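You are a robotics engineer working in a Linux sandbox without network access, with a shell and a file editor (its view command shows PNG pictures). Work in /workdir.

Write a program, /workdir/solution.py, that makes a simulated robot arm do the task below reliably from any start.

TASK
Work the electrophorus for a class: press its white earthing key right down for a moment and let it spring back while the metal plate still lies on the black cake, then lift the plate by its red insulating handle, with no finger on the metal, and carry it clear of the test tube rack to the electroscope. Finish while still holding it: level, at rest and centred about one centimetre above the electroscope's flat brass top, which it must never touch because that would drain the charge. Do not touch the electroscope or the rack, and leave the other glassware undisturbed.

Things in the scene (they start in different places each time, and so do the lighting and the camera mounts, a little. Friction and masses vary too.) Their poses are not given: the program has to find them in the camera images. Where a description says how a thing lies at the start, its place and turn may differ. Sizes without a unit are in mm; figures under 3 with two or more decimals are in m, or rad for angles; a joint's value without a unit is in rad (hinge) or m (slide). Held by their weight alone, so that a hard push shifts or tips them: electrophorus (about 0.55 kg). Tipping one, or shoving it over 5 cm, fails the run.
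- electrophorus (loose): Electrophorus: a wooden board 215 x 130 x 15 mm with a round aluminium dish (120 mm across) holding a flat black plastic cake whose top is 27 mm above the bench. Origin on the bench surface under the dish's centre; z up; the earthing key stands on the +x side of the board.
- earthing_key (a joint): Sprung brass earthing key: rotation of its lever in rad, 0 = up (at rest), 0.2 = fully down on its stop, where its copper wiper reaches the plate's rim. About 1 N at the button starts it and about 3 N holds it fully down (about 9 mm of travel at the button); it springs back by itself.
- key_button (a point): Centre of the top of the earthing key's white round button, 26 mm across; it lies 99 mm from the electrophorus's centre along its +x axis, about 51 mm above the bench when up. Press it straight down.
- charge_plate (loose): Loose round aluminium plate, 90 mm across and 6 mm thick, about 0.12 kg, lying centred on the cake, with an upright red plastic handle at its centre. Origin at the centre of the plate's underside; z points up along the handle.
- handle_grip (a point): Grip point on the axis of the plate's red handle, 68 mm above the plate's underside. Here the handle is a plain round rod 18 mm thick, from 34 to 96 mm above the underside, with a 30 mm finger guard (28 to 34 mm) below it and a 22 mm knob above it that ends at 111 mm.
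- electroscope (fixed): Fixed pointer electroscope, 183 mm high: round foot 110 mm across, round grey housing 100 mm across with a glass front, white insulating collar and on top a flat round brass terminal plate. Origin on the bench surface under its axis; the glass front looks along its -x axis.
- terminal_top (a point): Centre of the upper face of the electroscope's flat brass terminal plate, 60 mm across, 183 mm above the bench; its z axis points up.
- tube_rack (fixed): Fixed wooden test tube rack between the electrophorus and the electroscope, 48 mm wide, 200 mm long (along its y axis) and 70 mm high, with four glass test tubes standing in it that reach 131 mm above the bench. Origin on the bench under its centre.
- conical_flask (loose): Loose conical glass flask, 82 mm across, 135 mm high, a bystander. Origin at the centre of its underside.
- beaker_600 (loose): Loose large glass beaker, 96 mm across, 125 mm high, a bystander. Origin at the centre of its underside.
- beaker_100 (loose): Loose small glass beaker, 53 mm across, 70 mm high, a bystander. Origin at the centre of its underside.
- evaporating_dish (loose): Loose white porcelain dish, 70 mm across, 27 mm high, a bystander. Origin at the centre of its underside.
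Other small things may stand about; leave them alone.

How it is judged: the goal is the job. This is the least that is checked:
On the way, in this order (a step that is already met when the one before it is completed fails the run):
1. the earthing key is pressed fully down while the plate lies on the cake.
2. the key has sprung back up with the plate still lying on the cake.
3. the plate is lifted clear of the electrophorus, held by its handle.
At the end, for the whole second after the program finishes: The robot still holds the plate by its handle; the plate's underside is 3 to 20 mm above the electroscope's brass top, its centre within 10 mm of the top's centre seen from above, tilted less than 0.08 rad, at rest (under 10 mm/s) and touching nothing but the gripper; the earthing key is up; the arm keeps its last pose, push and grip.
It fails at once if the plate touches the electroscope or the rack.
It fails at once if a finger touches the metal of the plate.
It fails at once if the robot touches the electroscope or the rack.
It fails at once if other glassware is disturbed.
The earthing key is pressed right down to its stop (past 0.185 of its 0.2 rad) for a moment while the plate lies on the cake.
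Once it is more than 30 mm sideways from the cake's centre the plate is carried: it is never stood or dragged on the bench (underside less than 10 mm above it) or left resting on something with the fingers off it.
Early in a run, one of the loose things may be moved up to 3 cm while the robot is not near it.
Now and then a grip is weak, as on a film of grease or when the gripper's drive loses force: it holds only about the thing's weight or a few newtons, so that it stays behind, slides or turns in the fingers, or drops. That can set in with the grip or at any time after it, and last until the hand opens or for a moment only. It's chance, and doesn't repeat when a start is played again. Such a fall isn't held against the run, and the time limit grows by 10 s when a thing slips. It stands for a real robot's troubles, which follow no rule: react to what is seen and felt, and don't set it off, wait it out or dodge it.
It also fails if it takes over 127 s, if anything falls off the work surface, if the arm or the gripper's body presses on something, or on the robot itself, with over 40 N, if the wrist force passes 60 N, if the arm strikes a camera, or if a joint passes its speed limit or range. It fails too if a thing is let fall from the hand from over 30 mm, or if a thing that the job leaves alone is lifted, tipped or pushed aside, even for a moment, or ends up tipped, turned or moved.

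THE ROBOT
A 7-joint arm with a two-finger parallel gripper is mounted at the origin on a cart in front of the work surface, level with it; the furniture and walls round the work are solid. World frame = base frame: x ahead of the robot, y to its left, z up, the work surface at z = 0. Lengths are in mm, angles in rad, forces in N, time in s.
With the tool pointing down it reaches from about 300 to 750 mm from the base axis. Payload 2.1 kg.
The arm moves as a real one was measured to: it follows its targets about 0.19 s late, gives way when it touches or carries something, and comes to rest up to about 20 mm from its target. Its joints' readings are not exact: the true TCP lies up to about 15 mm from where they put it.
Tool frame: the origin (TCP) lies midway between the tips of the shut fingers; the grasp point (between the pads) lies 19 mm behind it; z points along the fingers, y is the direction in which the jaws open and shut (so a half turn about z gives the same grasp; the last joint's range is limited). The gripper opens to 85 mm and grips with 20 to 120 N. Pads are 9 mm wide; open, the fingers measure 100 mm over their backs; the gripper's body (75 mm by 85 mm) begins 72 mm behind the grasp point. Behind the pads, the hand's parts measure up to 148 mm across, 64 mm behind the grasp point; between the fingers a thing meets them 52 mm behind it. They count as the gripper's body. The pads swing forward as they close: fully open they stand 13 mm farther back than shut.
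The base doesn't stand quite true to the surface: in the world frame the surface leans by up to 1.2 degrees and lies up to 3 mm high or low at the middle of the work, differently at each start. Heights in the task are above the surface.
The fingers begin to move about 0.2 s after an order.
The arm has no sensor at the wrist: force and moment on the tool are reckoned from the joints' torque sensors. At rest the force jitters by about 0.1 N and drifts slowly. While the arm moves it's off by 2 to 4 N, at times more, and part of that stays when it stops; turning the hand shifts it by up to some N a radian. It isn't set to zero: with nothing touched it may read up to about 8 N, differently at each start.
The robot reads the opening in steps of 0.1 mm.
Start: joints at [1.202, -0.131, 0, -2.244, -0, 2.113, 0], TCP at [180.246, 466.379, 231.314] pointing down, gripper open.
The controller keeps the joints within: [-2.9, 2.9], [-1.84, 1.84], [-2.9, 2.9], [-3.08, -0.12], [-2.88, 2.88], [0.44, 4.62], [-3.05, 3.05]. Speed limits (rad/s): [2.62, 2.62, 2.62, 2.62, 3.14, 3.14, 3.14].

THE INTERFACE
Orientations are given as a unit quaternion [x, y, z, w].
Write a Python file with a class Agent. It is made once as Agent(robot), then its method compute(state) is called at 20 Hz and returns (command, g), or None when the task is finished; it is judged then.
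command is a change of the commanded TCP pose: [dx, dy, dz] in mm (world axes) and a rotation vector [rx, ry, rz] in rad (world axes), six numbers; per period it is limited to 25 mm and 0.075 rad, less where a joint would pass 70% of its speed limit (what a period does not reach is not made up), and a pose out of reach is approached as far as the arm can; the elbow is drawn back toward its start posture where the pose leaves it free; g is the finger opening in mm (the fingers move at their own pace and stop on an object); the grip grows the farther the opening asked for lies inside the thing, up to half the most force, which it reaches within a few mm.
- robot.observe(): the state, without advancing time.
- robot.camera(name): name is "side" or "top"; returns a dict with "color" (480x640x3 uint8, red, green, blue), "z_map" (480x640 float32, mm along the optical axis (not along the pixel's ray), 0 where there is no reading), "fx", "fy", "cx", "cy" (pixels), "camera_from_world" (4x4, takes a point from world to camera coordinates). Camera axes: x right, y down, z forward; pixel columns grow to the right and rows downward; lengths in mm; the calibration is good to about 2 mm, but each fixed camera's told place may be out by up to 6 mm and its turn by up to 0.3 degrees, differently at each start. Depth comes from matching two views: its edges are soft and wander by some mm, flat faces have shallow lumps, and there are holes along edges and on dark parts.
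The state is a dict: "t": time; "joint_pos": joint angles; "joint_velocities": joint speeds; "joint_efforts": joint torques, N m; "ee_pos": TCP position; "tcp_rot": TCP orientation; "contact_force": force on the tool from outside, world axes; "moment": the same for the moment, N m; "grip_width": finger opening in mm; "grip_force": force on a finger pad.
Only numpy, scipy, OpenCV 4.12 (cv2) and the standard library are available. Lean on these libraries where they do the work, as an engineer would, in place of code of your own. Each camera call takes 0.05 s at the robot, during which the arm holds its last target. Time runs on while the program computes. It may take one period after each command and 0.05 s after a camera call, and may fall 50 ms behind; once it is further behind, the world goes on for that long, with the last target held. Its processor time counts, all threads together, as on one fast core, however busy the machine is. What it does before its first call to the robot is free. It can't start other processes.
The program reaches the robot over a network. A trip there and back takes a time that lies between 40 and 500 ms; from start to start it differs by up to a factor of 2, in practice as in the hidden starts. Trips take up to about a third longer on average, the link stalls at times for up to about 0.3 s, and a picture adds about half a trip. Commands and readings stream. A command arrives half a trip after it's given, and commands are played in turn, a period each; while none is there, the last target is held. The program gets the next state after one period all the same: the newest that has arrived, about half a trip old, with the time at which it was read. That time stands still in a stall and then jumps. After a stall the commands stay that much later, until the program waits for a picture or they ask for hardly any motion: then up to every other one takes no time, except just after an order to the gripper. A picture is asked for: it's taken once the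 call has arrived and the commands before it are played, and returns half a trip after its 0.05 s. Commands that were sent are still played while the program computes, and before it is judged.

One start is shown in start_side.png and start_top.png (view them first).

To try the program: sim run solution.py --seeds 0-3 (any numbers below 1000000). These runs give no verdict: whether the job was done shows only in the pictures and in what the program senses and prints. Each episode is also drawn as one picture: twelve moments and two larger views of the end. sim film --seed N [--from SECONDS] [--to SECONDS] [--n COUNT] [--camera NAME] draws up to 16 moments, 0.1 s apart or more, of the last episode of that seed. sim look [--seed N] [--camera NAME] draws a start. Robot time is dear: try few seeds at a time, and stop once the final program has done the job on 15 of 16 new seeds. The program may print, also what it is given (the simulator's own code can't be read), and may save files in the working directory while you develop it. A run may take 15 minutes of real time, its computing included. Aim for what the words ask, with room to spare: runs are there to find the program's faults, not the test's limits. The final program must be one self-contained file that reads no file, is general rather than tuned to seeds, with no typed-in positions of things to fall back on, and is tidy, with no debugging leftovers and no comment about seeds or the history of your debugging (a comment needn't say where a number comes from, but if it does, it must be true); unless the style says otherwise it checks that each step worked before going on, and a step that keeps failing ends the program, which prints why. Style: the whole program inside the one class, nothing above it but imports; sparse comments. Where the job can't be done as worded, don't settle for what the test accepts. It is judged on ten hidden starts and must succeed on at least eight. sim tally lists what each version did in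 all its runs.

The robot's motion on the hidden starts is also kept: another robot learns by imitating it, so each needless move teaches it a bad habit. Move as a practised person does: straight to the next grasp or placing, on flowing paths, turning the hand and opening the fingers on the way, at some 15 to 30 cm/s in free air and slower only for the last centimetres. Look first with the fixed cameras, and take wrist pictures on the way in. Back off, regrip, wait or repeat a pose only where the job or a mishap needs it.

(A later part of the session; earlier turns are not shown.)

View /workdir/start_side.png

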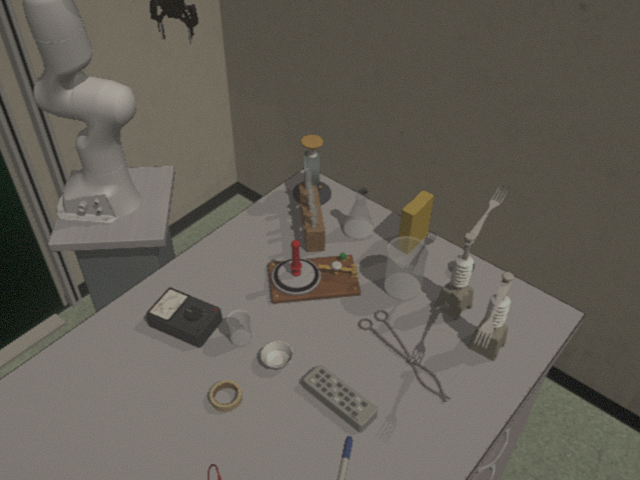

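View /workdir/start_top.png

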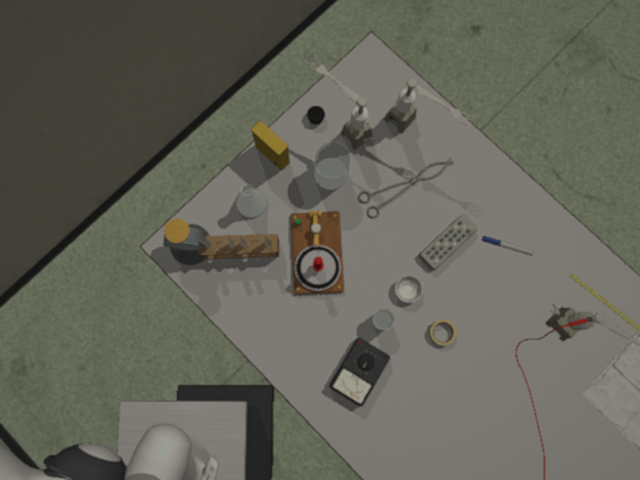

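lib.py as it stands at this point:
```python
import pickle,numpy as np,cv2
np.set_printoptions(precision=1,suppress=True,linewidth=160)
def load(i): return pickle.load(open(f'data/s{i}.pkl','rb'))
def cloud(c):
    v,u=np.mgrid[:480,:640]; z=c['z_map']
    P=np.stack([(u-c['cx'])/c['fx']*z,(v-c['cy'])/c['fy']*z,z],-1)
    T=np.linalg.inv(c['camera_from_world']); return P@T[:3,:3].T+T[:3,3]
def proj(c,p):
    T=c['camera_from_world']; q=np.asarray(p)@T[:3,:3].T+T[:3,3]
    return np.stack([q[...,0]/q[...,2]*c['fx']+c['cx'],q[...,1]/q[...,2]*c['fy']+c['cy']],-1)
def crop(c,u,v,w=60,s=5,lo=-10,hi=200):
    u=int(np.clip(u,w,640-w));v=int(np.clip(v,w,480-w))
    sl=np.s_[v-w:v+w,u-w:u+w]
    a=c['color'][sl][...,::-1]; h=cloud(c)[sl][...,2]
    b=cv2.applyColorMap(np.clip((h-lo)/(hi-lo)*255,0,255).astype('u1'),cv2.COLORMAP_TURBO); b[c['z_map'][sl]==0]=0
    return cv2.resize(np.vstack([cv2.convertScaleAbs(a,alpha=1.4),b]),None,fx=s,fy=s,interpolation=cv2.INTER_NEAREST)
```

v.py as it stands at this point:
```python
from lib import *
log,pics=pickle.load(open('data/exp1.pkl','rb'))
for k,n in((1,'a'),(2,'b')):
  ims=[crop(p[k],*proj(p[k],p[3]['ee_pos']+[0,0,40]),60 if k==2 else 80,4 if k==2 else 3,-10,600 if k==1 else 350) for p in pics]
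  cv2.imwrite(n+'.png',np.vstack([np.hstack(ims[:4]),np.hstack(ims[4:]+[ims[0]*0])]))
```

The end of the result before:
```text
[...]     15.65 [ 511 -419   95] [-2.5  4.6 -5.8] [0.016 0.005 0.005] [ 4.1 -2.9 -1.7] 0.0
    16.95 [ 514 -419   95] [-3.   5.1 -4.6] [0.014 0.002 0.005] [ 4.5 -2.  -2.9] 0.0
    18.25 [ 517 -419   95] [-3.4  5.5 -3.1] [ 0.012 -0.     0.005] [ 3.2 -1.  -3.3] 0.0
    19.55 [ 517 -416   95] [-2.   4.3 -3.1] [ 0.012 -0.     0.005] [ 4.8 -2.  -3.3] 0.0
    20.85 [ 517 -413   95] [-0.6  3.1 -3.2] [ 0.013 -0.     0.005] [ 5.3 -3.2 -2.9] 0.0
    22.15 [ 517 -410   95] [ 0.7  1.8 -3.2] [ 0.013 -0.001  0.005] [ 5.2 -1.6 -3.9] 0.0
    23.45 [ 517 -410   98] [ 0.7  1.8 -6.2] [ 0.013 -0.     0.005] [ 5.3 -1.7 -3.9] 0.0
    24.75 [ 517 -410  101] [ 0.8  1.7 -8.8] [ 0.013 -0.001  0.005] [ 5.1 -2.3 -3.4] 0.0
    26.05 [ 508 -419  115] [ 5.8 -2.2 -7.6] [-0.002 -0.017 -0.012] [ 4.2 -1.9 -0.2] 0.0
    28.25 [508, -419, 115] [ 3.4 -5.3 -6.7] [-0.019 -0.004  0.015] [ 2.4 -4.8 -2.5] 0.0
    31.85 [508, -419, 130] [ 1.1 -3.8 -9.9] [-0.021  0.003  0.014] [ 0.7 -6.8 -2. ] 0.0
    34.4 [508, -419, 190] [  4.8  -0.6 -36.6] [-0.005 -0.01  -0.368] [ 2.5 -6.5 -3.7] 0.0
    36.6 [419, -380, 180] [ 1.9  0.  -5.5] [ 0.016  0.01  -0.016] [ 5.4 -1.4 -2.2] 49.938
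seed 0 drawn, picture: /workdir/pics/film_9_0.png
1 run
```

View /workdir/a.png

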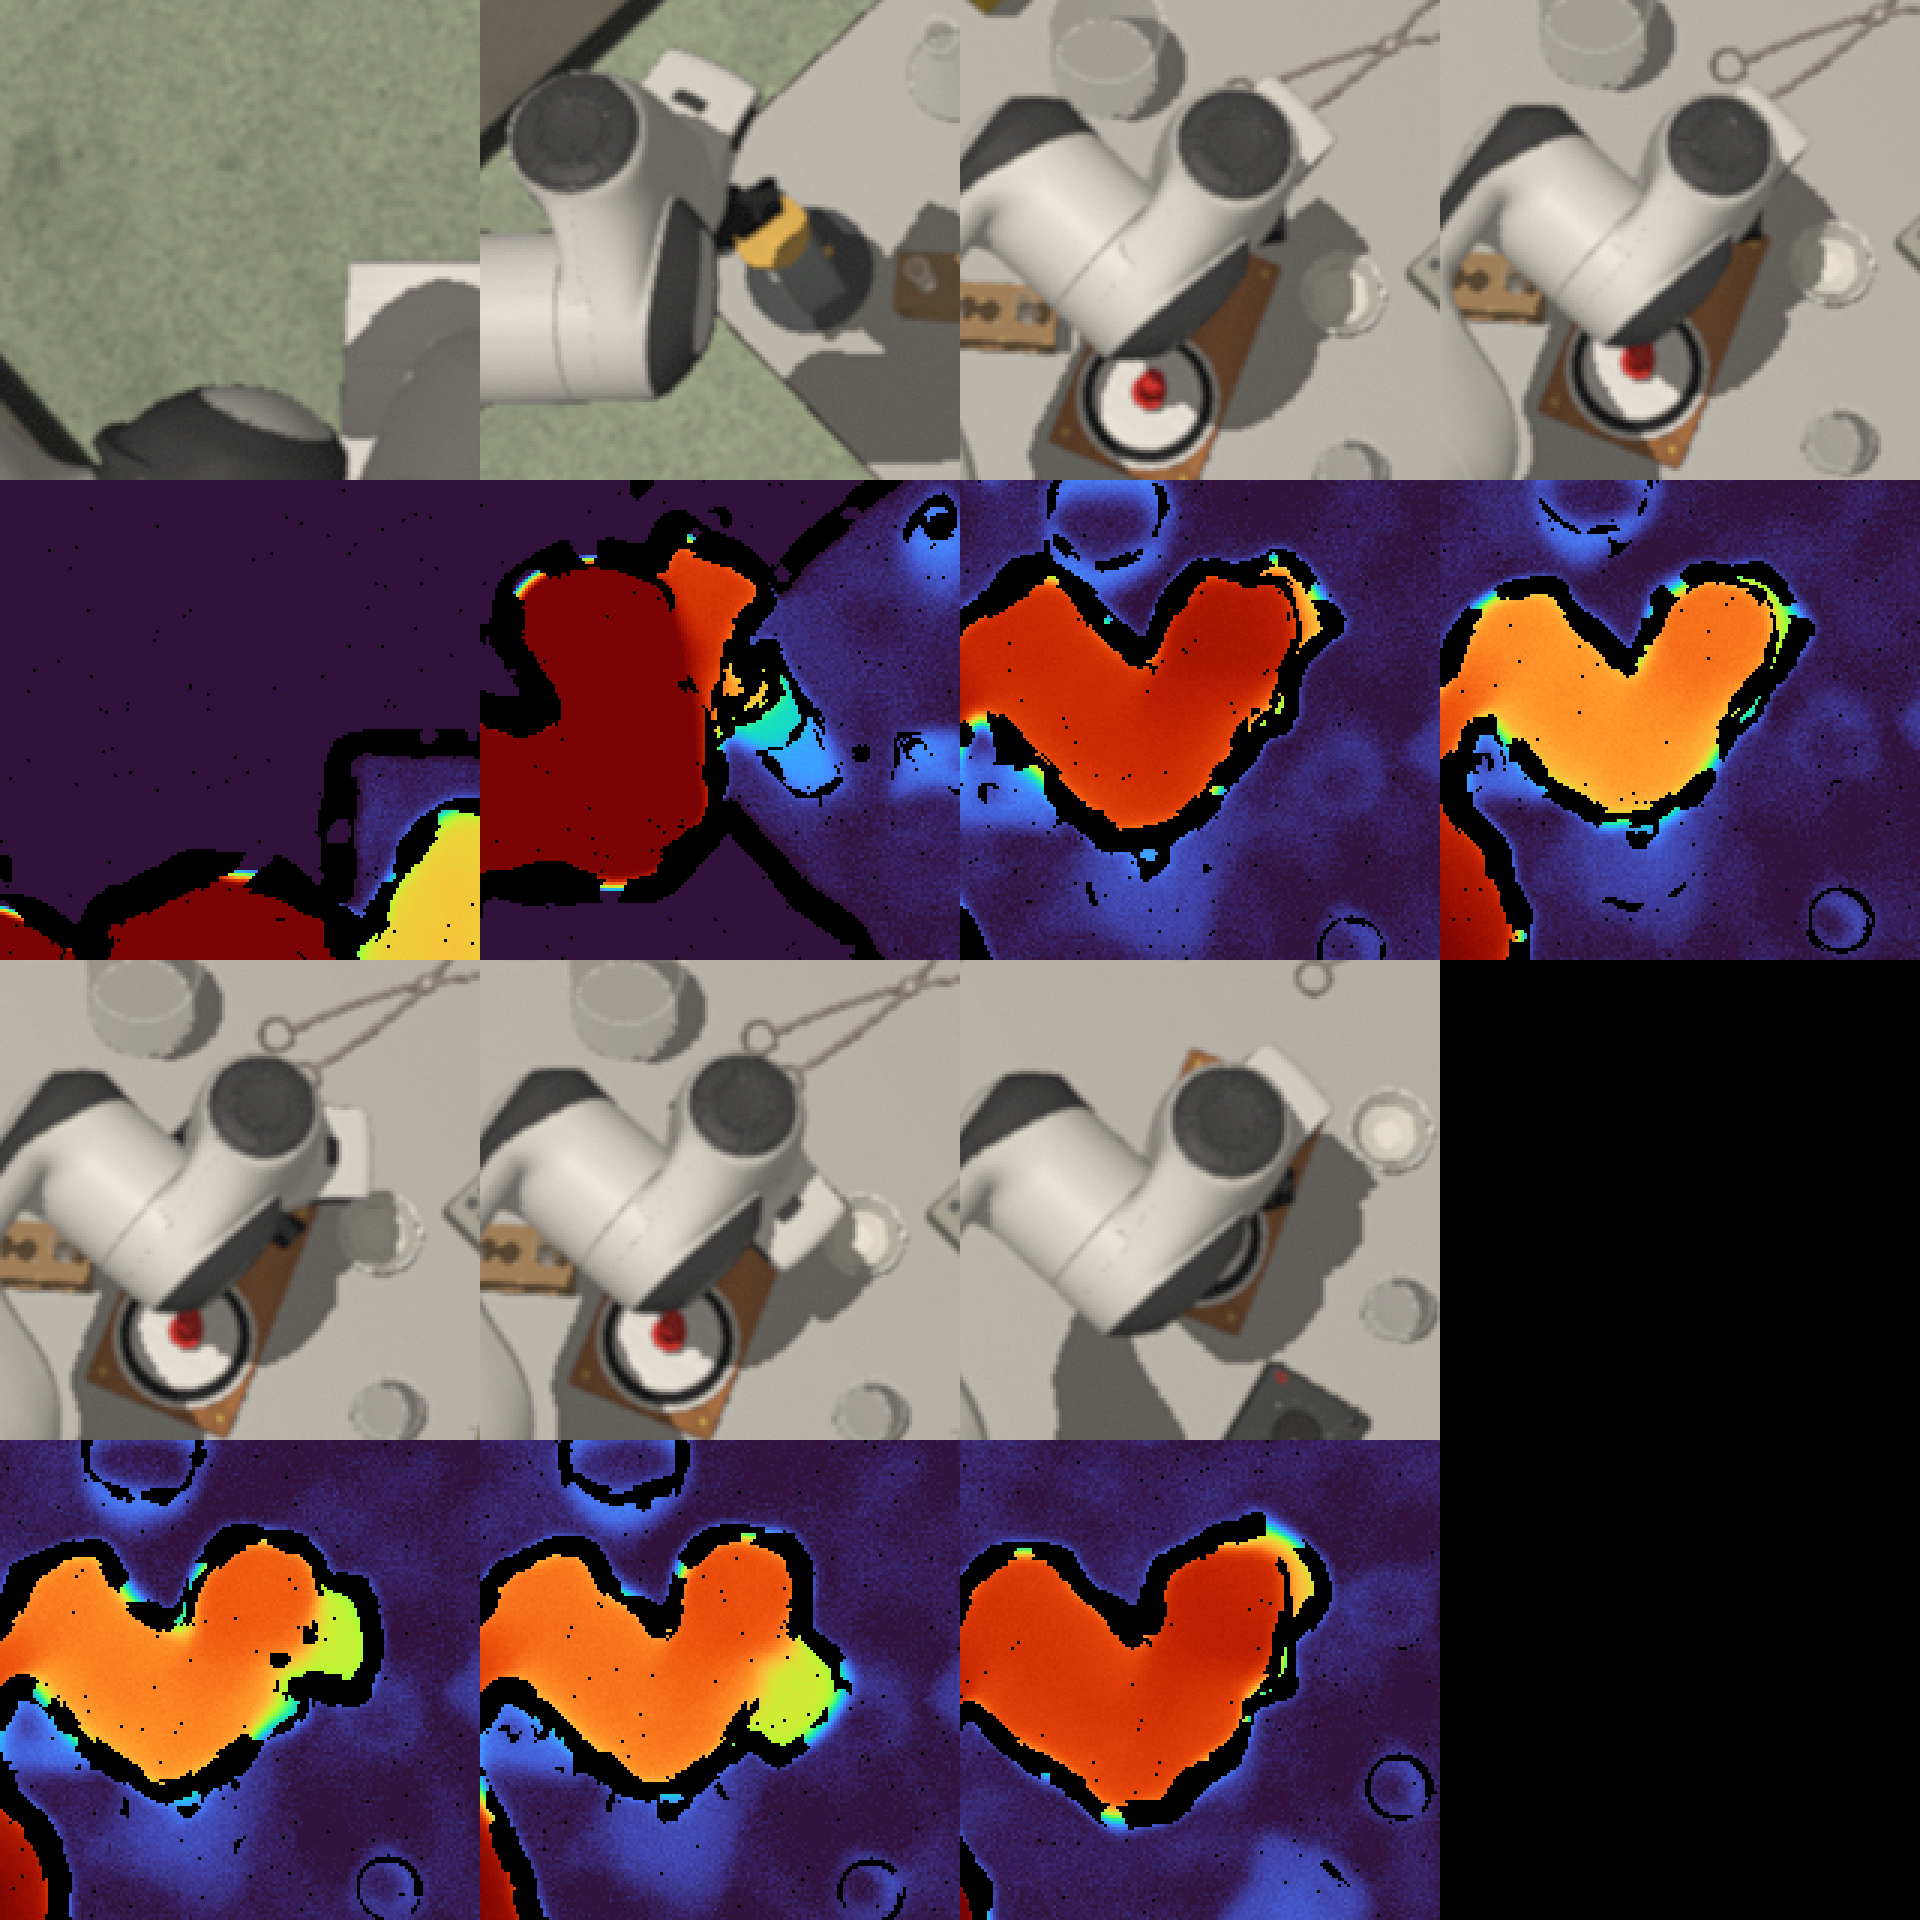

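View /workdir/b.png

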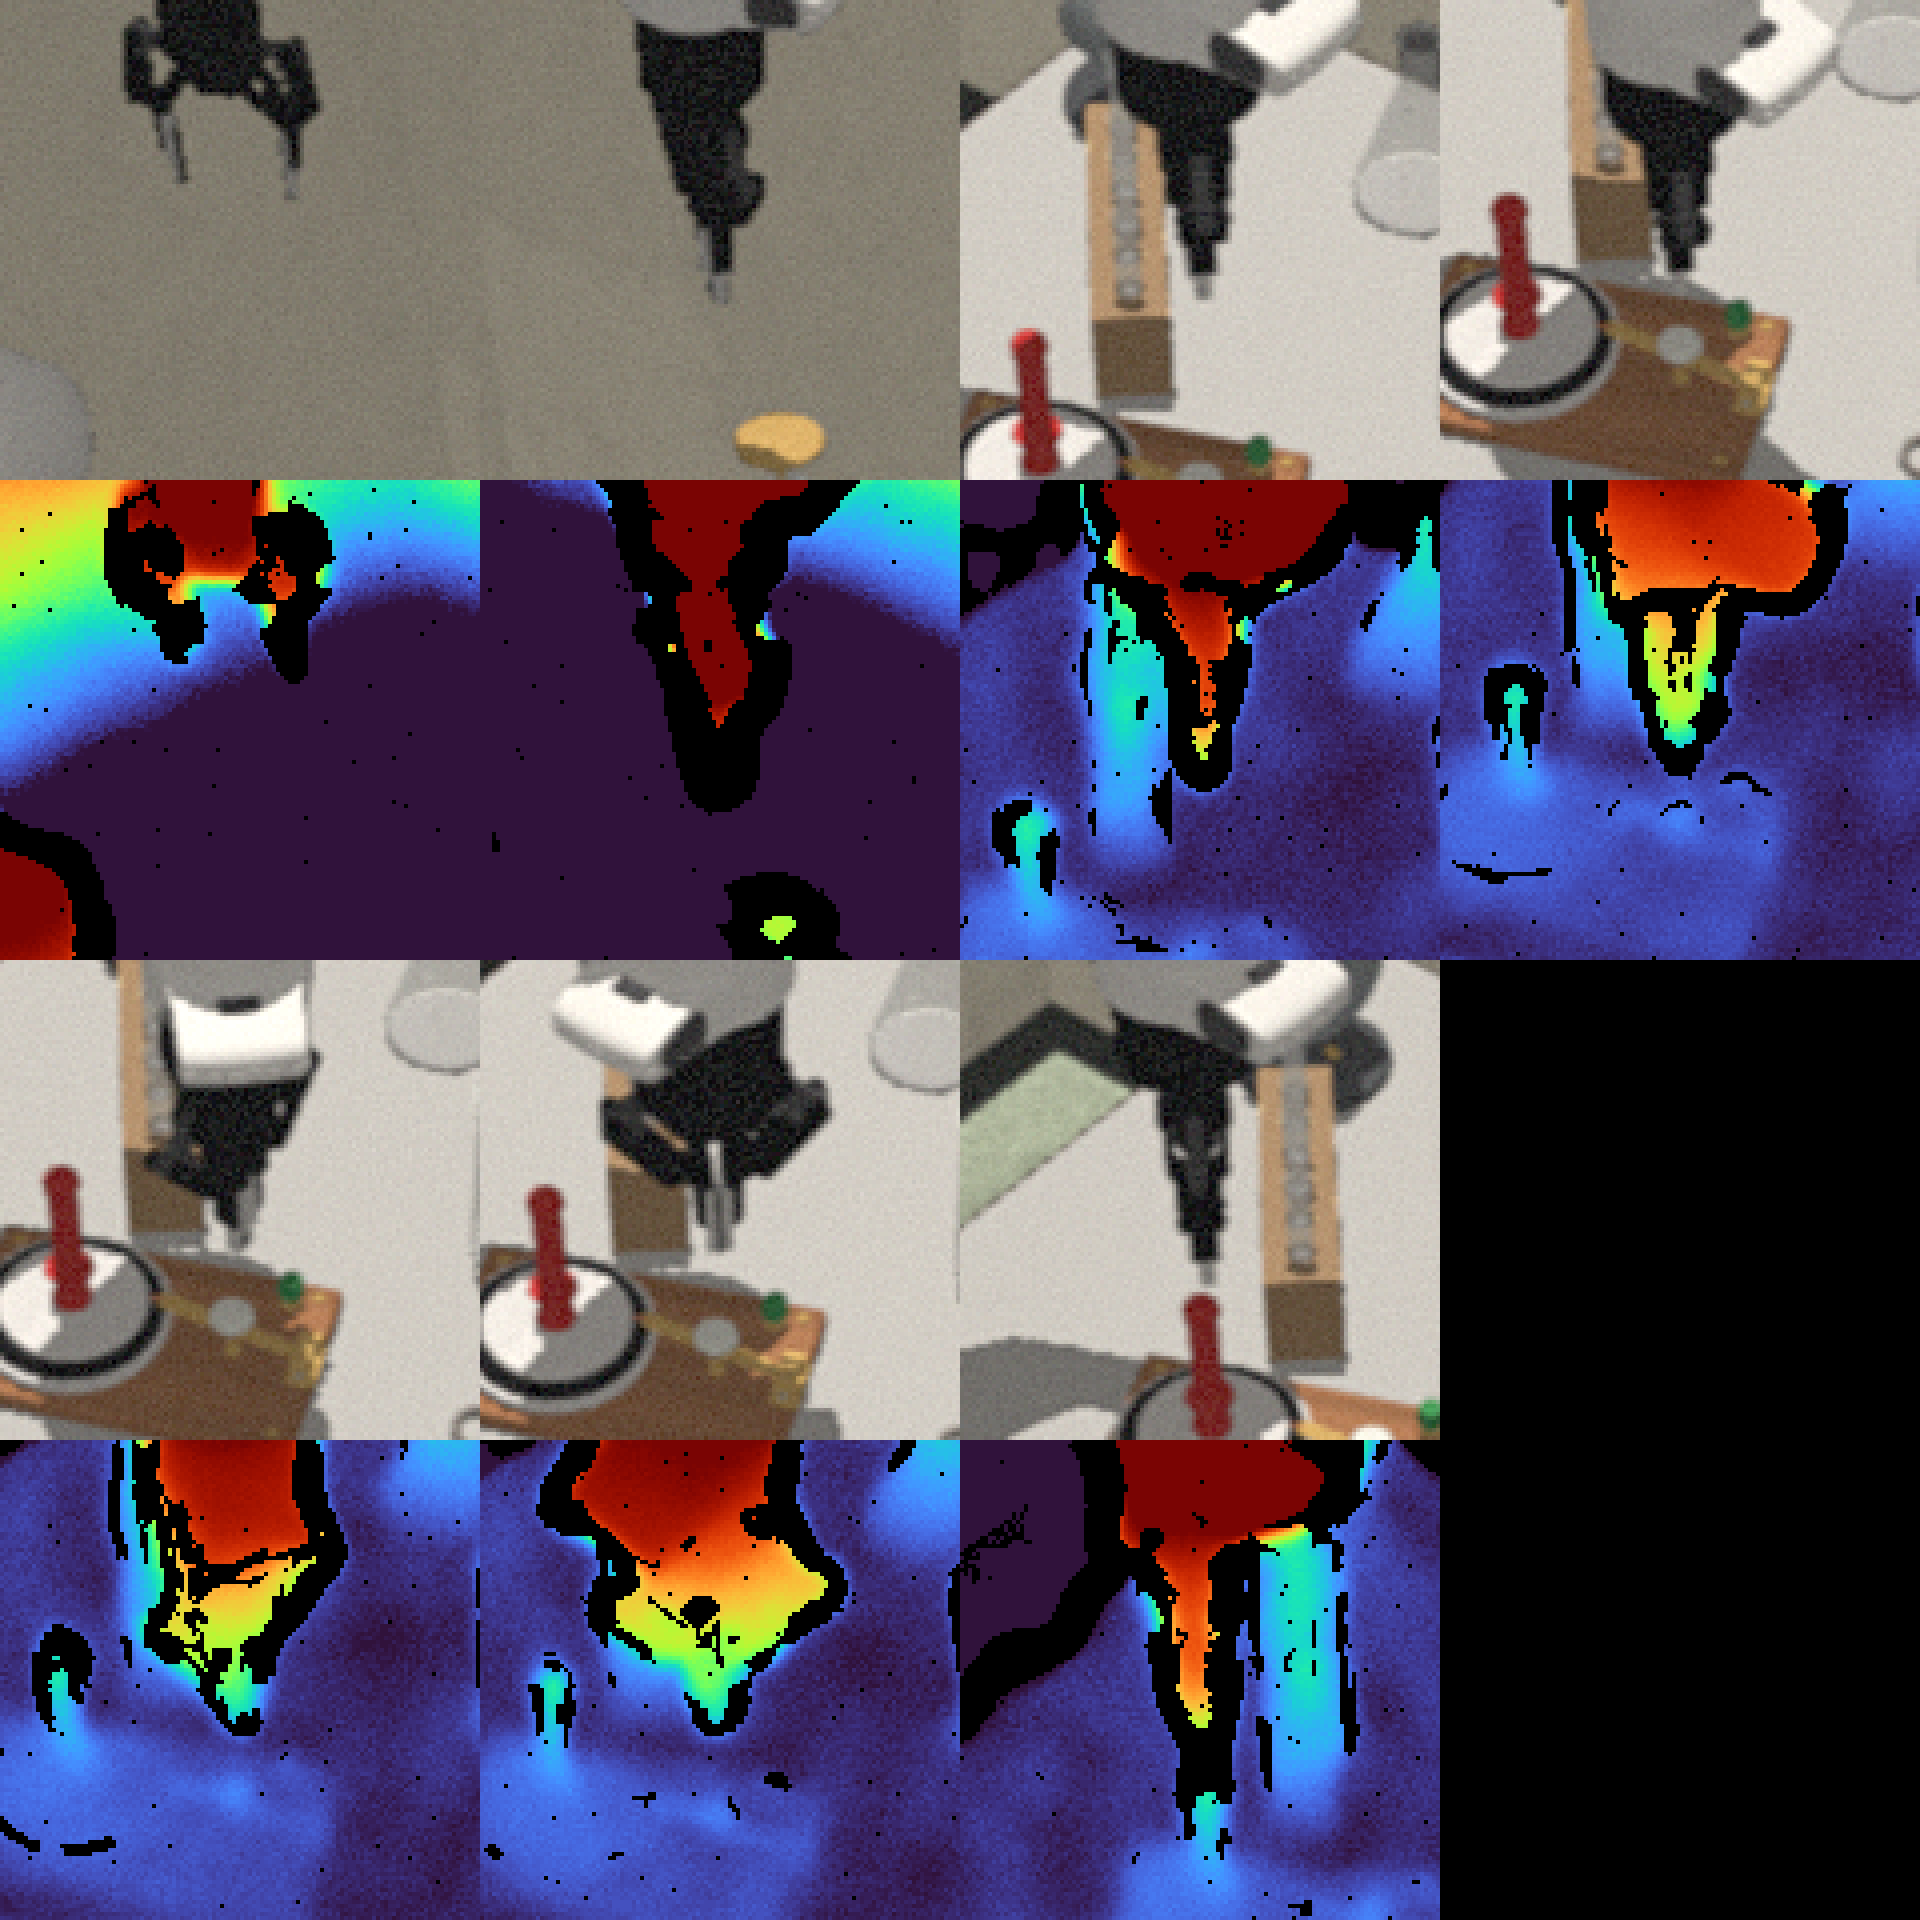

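```bash
cd /workdir; cat >> lib.py <<'E'
from scipy.spatial.transform import Rotation as Rot
DH=[(0,333,0),(0,0,-1),(0,316,1),(82.5,0,1),(-82.5,384,-1),(0,0,1),(88,0,1)]
def fk(q,L=107,yaw=0):
    T=np.eye(4);ax=[];o=[]
    for (a,d,s),t in zip(DH,q):
        c=1-abs(s);ct,st=np.cos(t),np.sin(t)
        T=T@np.array([[ct,-st,0,a],[st*c,ct*c,-s,-s*d],[st*s,ct*s,c,c*d],[0,0,0,1]]);ax.append(T[:3,2]);o.append(T[:3,3])
    p=T[:3,3]+L*T[:3,2];ax=np.array(ax)
    return p,T[:3,:3]@Rot.from_euler('z',yaw).as_matrix(),np.vstack([np.cross(ax,p-np.array(o)).T,ax.T])
def plot(series,name,W=1800,H=220):
    out=[]
    for title,ls in series:
        im=np.full((H,W,3),255,'u1');t0=min(l[0].min() for l in ls);t1=max(l[0].max() for l in ls);lo=min(l[1].min() for l in ls);hi=max(l[1].max() for l in ls)+1e-9
        for s in range(int(t0)+1,int(t1)+1):
            x=int((s-t0)/(t1-t0)*W);cv2.line(im,(x,0),(x,H),(225,)*3);cv2.putText(im,str(s),(x,H-3),0,.4,(0,0,0))
        y=int(H-10-(0-lo)/(hi-lo)*(H-20));cv2.line(im,(0,y),(W,y),(170,)*3)
        for (t,v),c in zip(ls,[(255,0,0),(0,150,0),(0,0,255),(0,0,0)]):
            cv2.polylines(im,[np.c_[(t-t0)/(t1-t0)*W,H-10-(v-lo)/(hi-lo)*(H-20)].astype('i4')],0,c,1,16)
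        cv2.putText(im,f'{title} {lo:.4g}..{hi:.4g}',(5,15),0,.55,(0,0,0));im[-1]=0;out.append(im)
    cv2.imwrite(name,np.vstack(out))
E
cat > v.py <<'E'
from lib import *
np.set_printoptions(precision=4)
log,pics=pickle.load(open('data/exp1.pkl','rb'))
for st,_,_ in log[::150]:
    p,R,J=fk(st['joint_pos'],0);print(R.T@(st['ee_pos']-p),(Rot.from_matrix(R).inv()*Rot.from_quat(st['tcp_rot'])).as_rotvec())
L=(R.T@(st['ee_pos']-p))[2];yaw=(Rot.from_matrix(R).inv()*Rot.from_quat(st['tcp_rot'])).as_rotvec()[2]
q0=np.array([1.202,-.131,0,-2.244,0,2.113,0]);q=q0.copy();Q=[];print(fk(q0,L,yaw)[0])
for st,pc,rc in log:
    for k in range(3):
        p,R,J=fk(q,L,yaw);e=np.r_[pc-p,(Rot.from_quat(rc)*Rot.from_matrix(R).inv()).as_rotvec()];Ji=np.linalg.pinv(J)
        q=q+Ji@e+.1*(np.eye(7)-Ji@J)@(q0-q)
    Q.append(q)
Q=np.array(Q);M=np.array([l[0]['joint_pos'] for l in log]);t=np.array([l[0]['t'] for l in log]);i=np.arange(len(t))/20
print(t[:100])
D=11
plot([(f'j{j+1}',[(i[D:],np.clip(M[D:,j]-Q[:-D,j],-.03,.03)),(i[D:],np.clip(np.gradient(Q[:-D,j])*3,-.03,.03))]) for j in range(7)]+[('f',[(i,np.array([l[0]['contact_force'][k] for l in log])) for k in range(3)])],'a.png')
ims=[]
for p in pics[1:]:
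    c=p[3]['ee_pos']+[0,0,345];ims.append(np.vstack([crop(p[k],*proj(p[k],c),32,5,c[2]-60,c[2]+40) for k in(1,2)]))
cv2.imwrite('b.png',np.hstack(ims))
E
python3 v.py
```

View /workdir/a.png

View /workdir/b.png

```text
[  0.     -0.    298.426] [ 0. -0. -0.]
[  0.     -0.    298.426] [0. 0. 0.]
[  0.     -0.    298.426] [0. 0. 0.]
[  0.     -0.    298.426] [0. 0. 0.]
[180.2507 466.3919 231.1568]
[0.     1.0667 1.1167 1.1667 1.2167 1.2667 1.3167 1.3667 1.4167 1.4667 1.5167 1.5667 1.6167 1.6667 1.7167 1.7667 1.8167 1.8667 1.9167 1.9667 2.0167 2.0667
 2.1167 2.1667 2.2167 2.2667 2.3167 2.3667 2.4167 2.4667 2.5167 2.5667 2.6167 2.6667 2.7167 2.7667 2.8167 2.8667 2.9167 2.9667 3.0167 3.0667 3.1167 3.1667
 3.2167 3.2667 3.3167 3.3667 3.4167 3.4667 3.5167 3.5667 3.6167 3.6667 3.7167 3.7667 3.8167 3.8667 3.9167 3.9667 4.0167 4.0667 4.1167 4.1667 4.2167 4.2667
 4.3167 4.3667 4.4167 4.4667 4.5167 4.5667 4.6167 4.6667 4.7167 4.7667 4.8167 4.8667 4.9167 4.9667 5.0167 6.275  6.325  6.375  6.425  6.475  6.525  6.575
 6.625  6.675  6.725  6.775  6.825  6.875  6.925  6.975  7.025  7.075  7.125  7.175 ]
```

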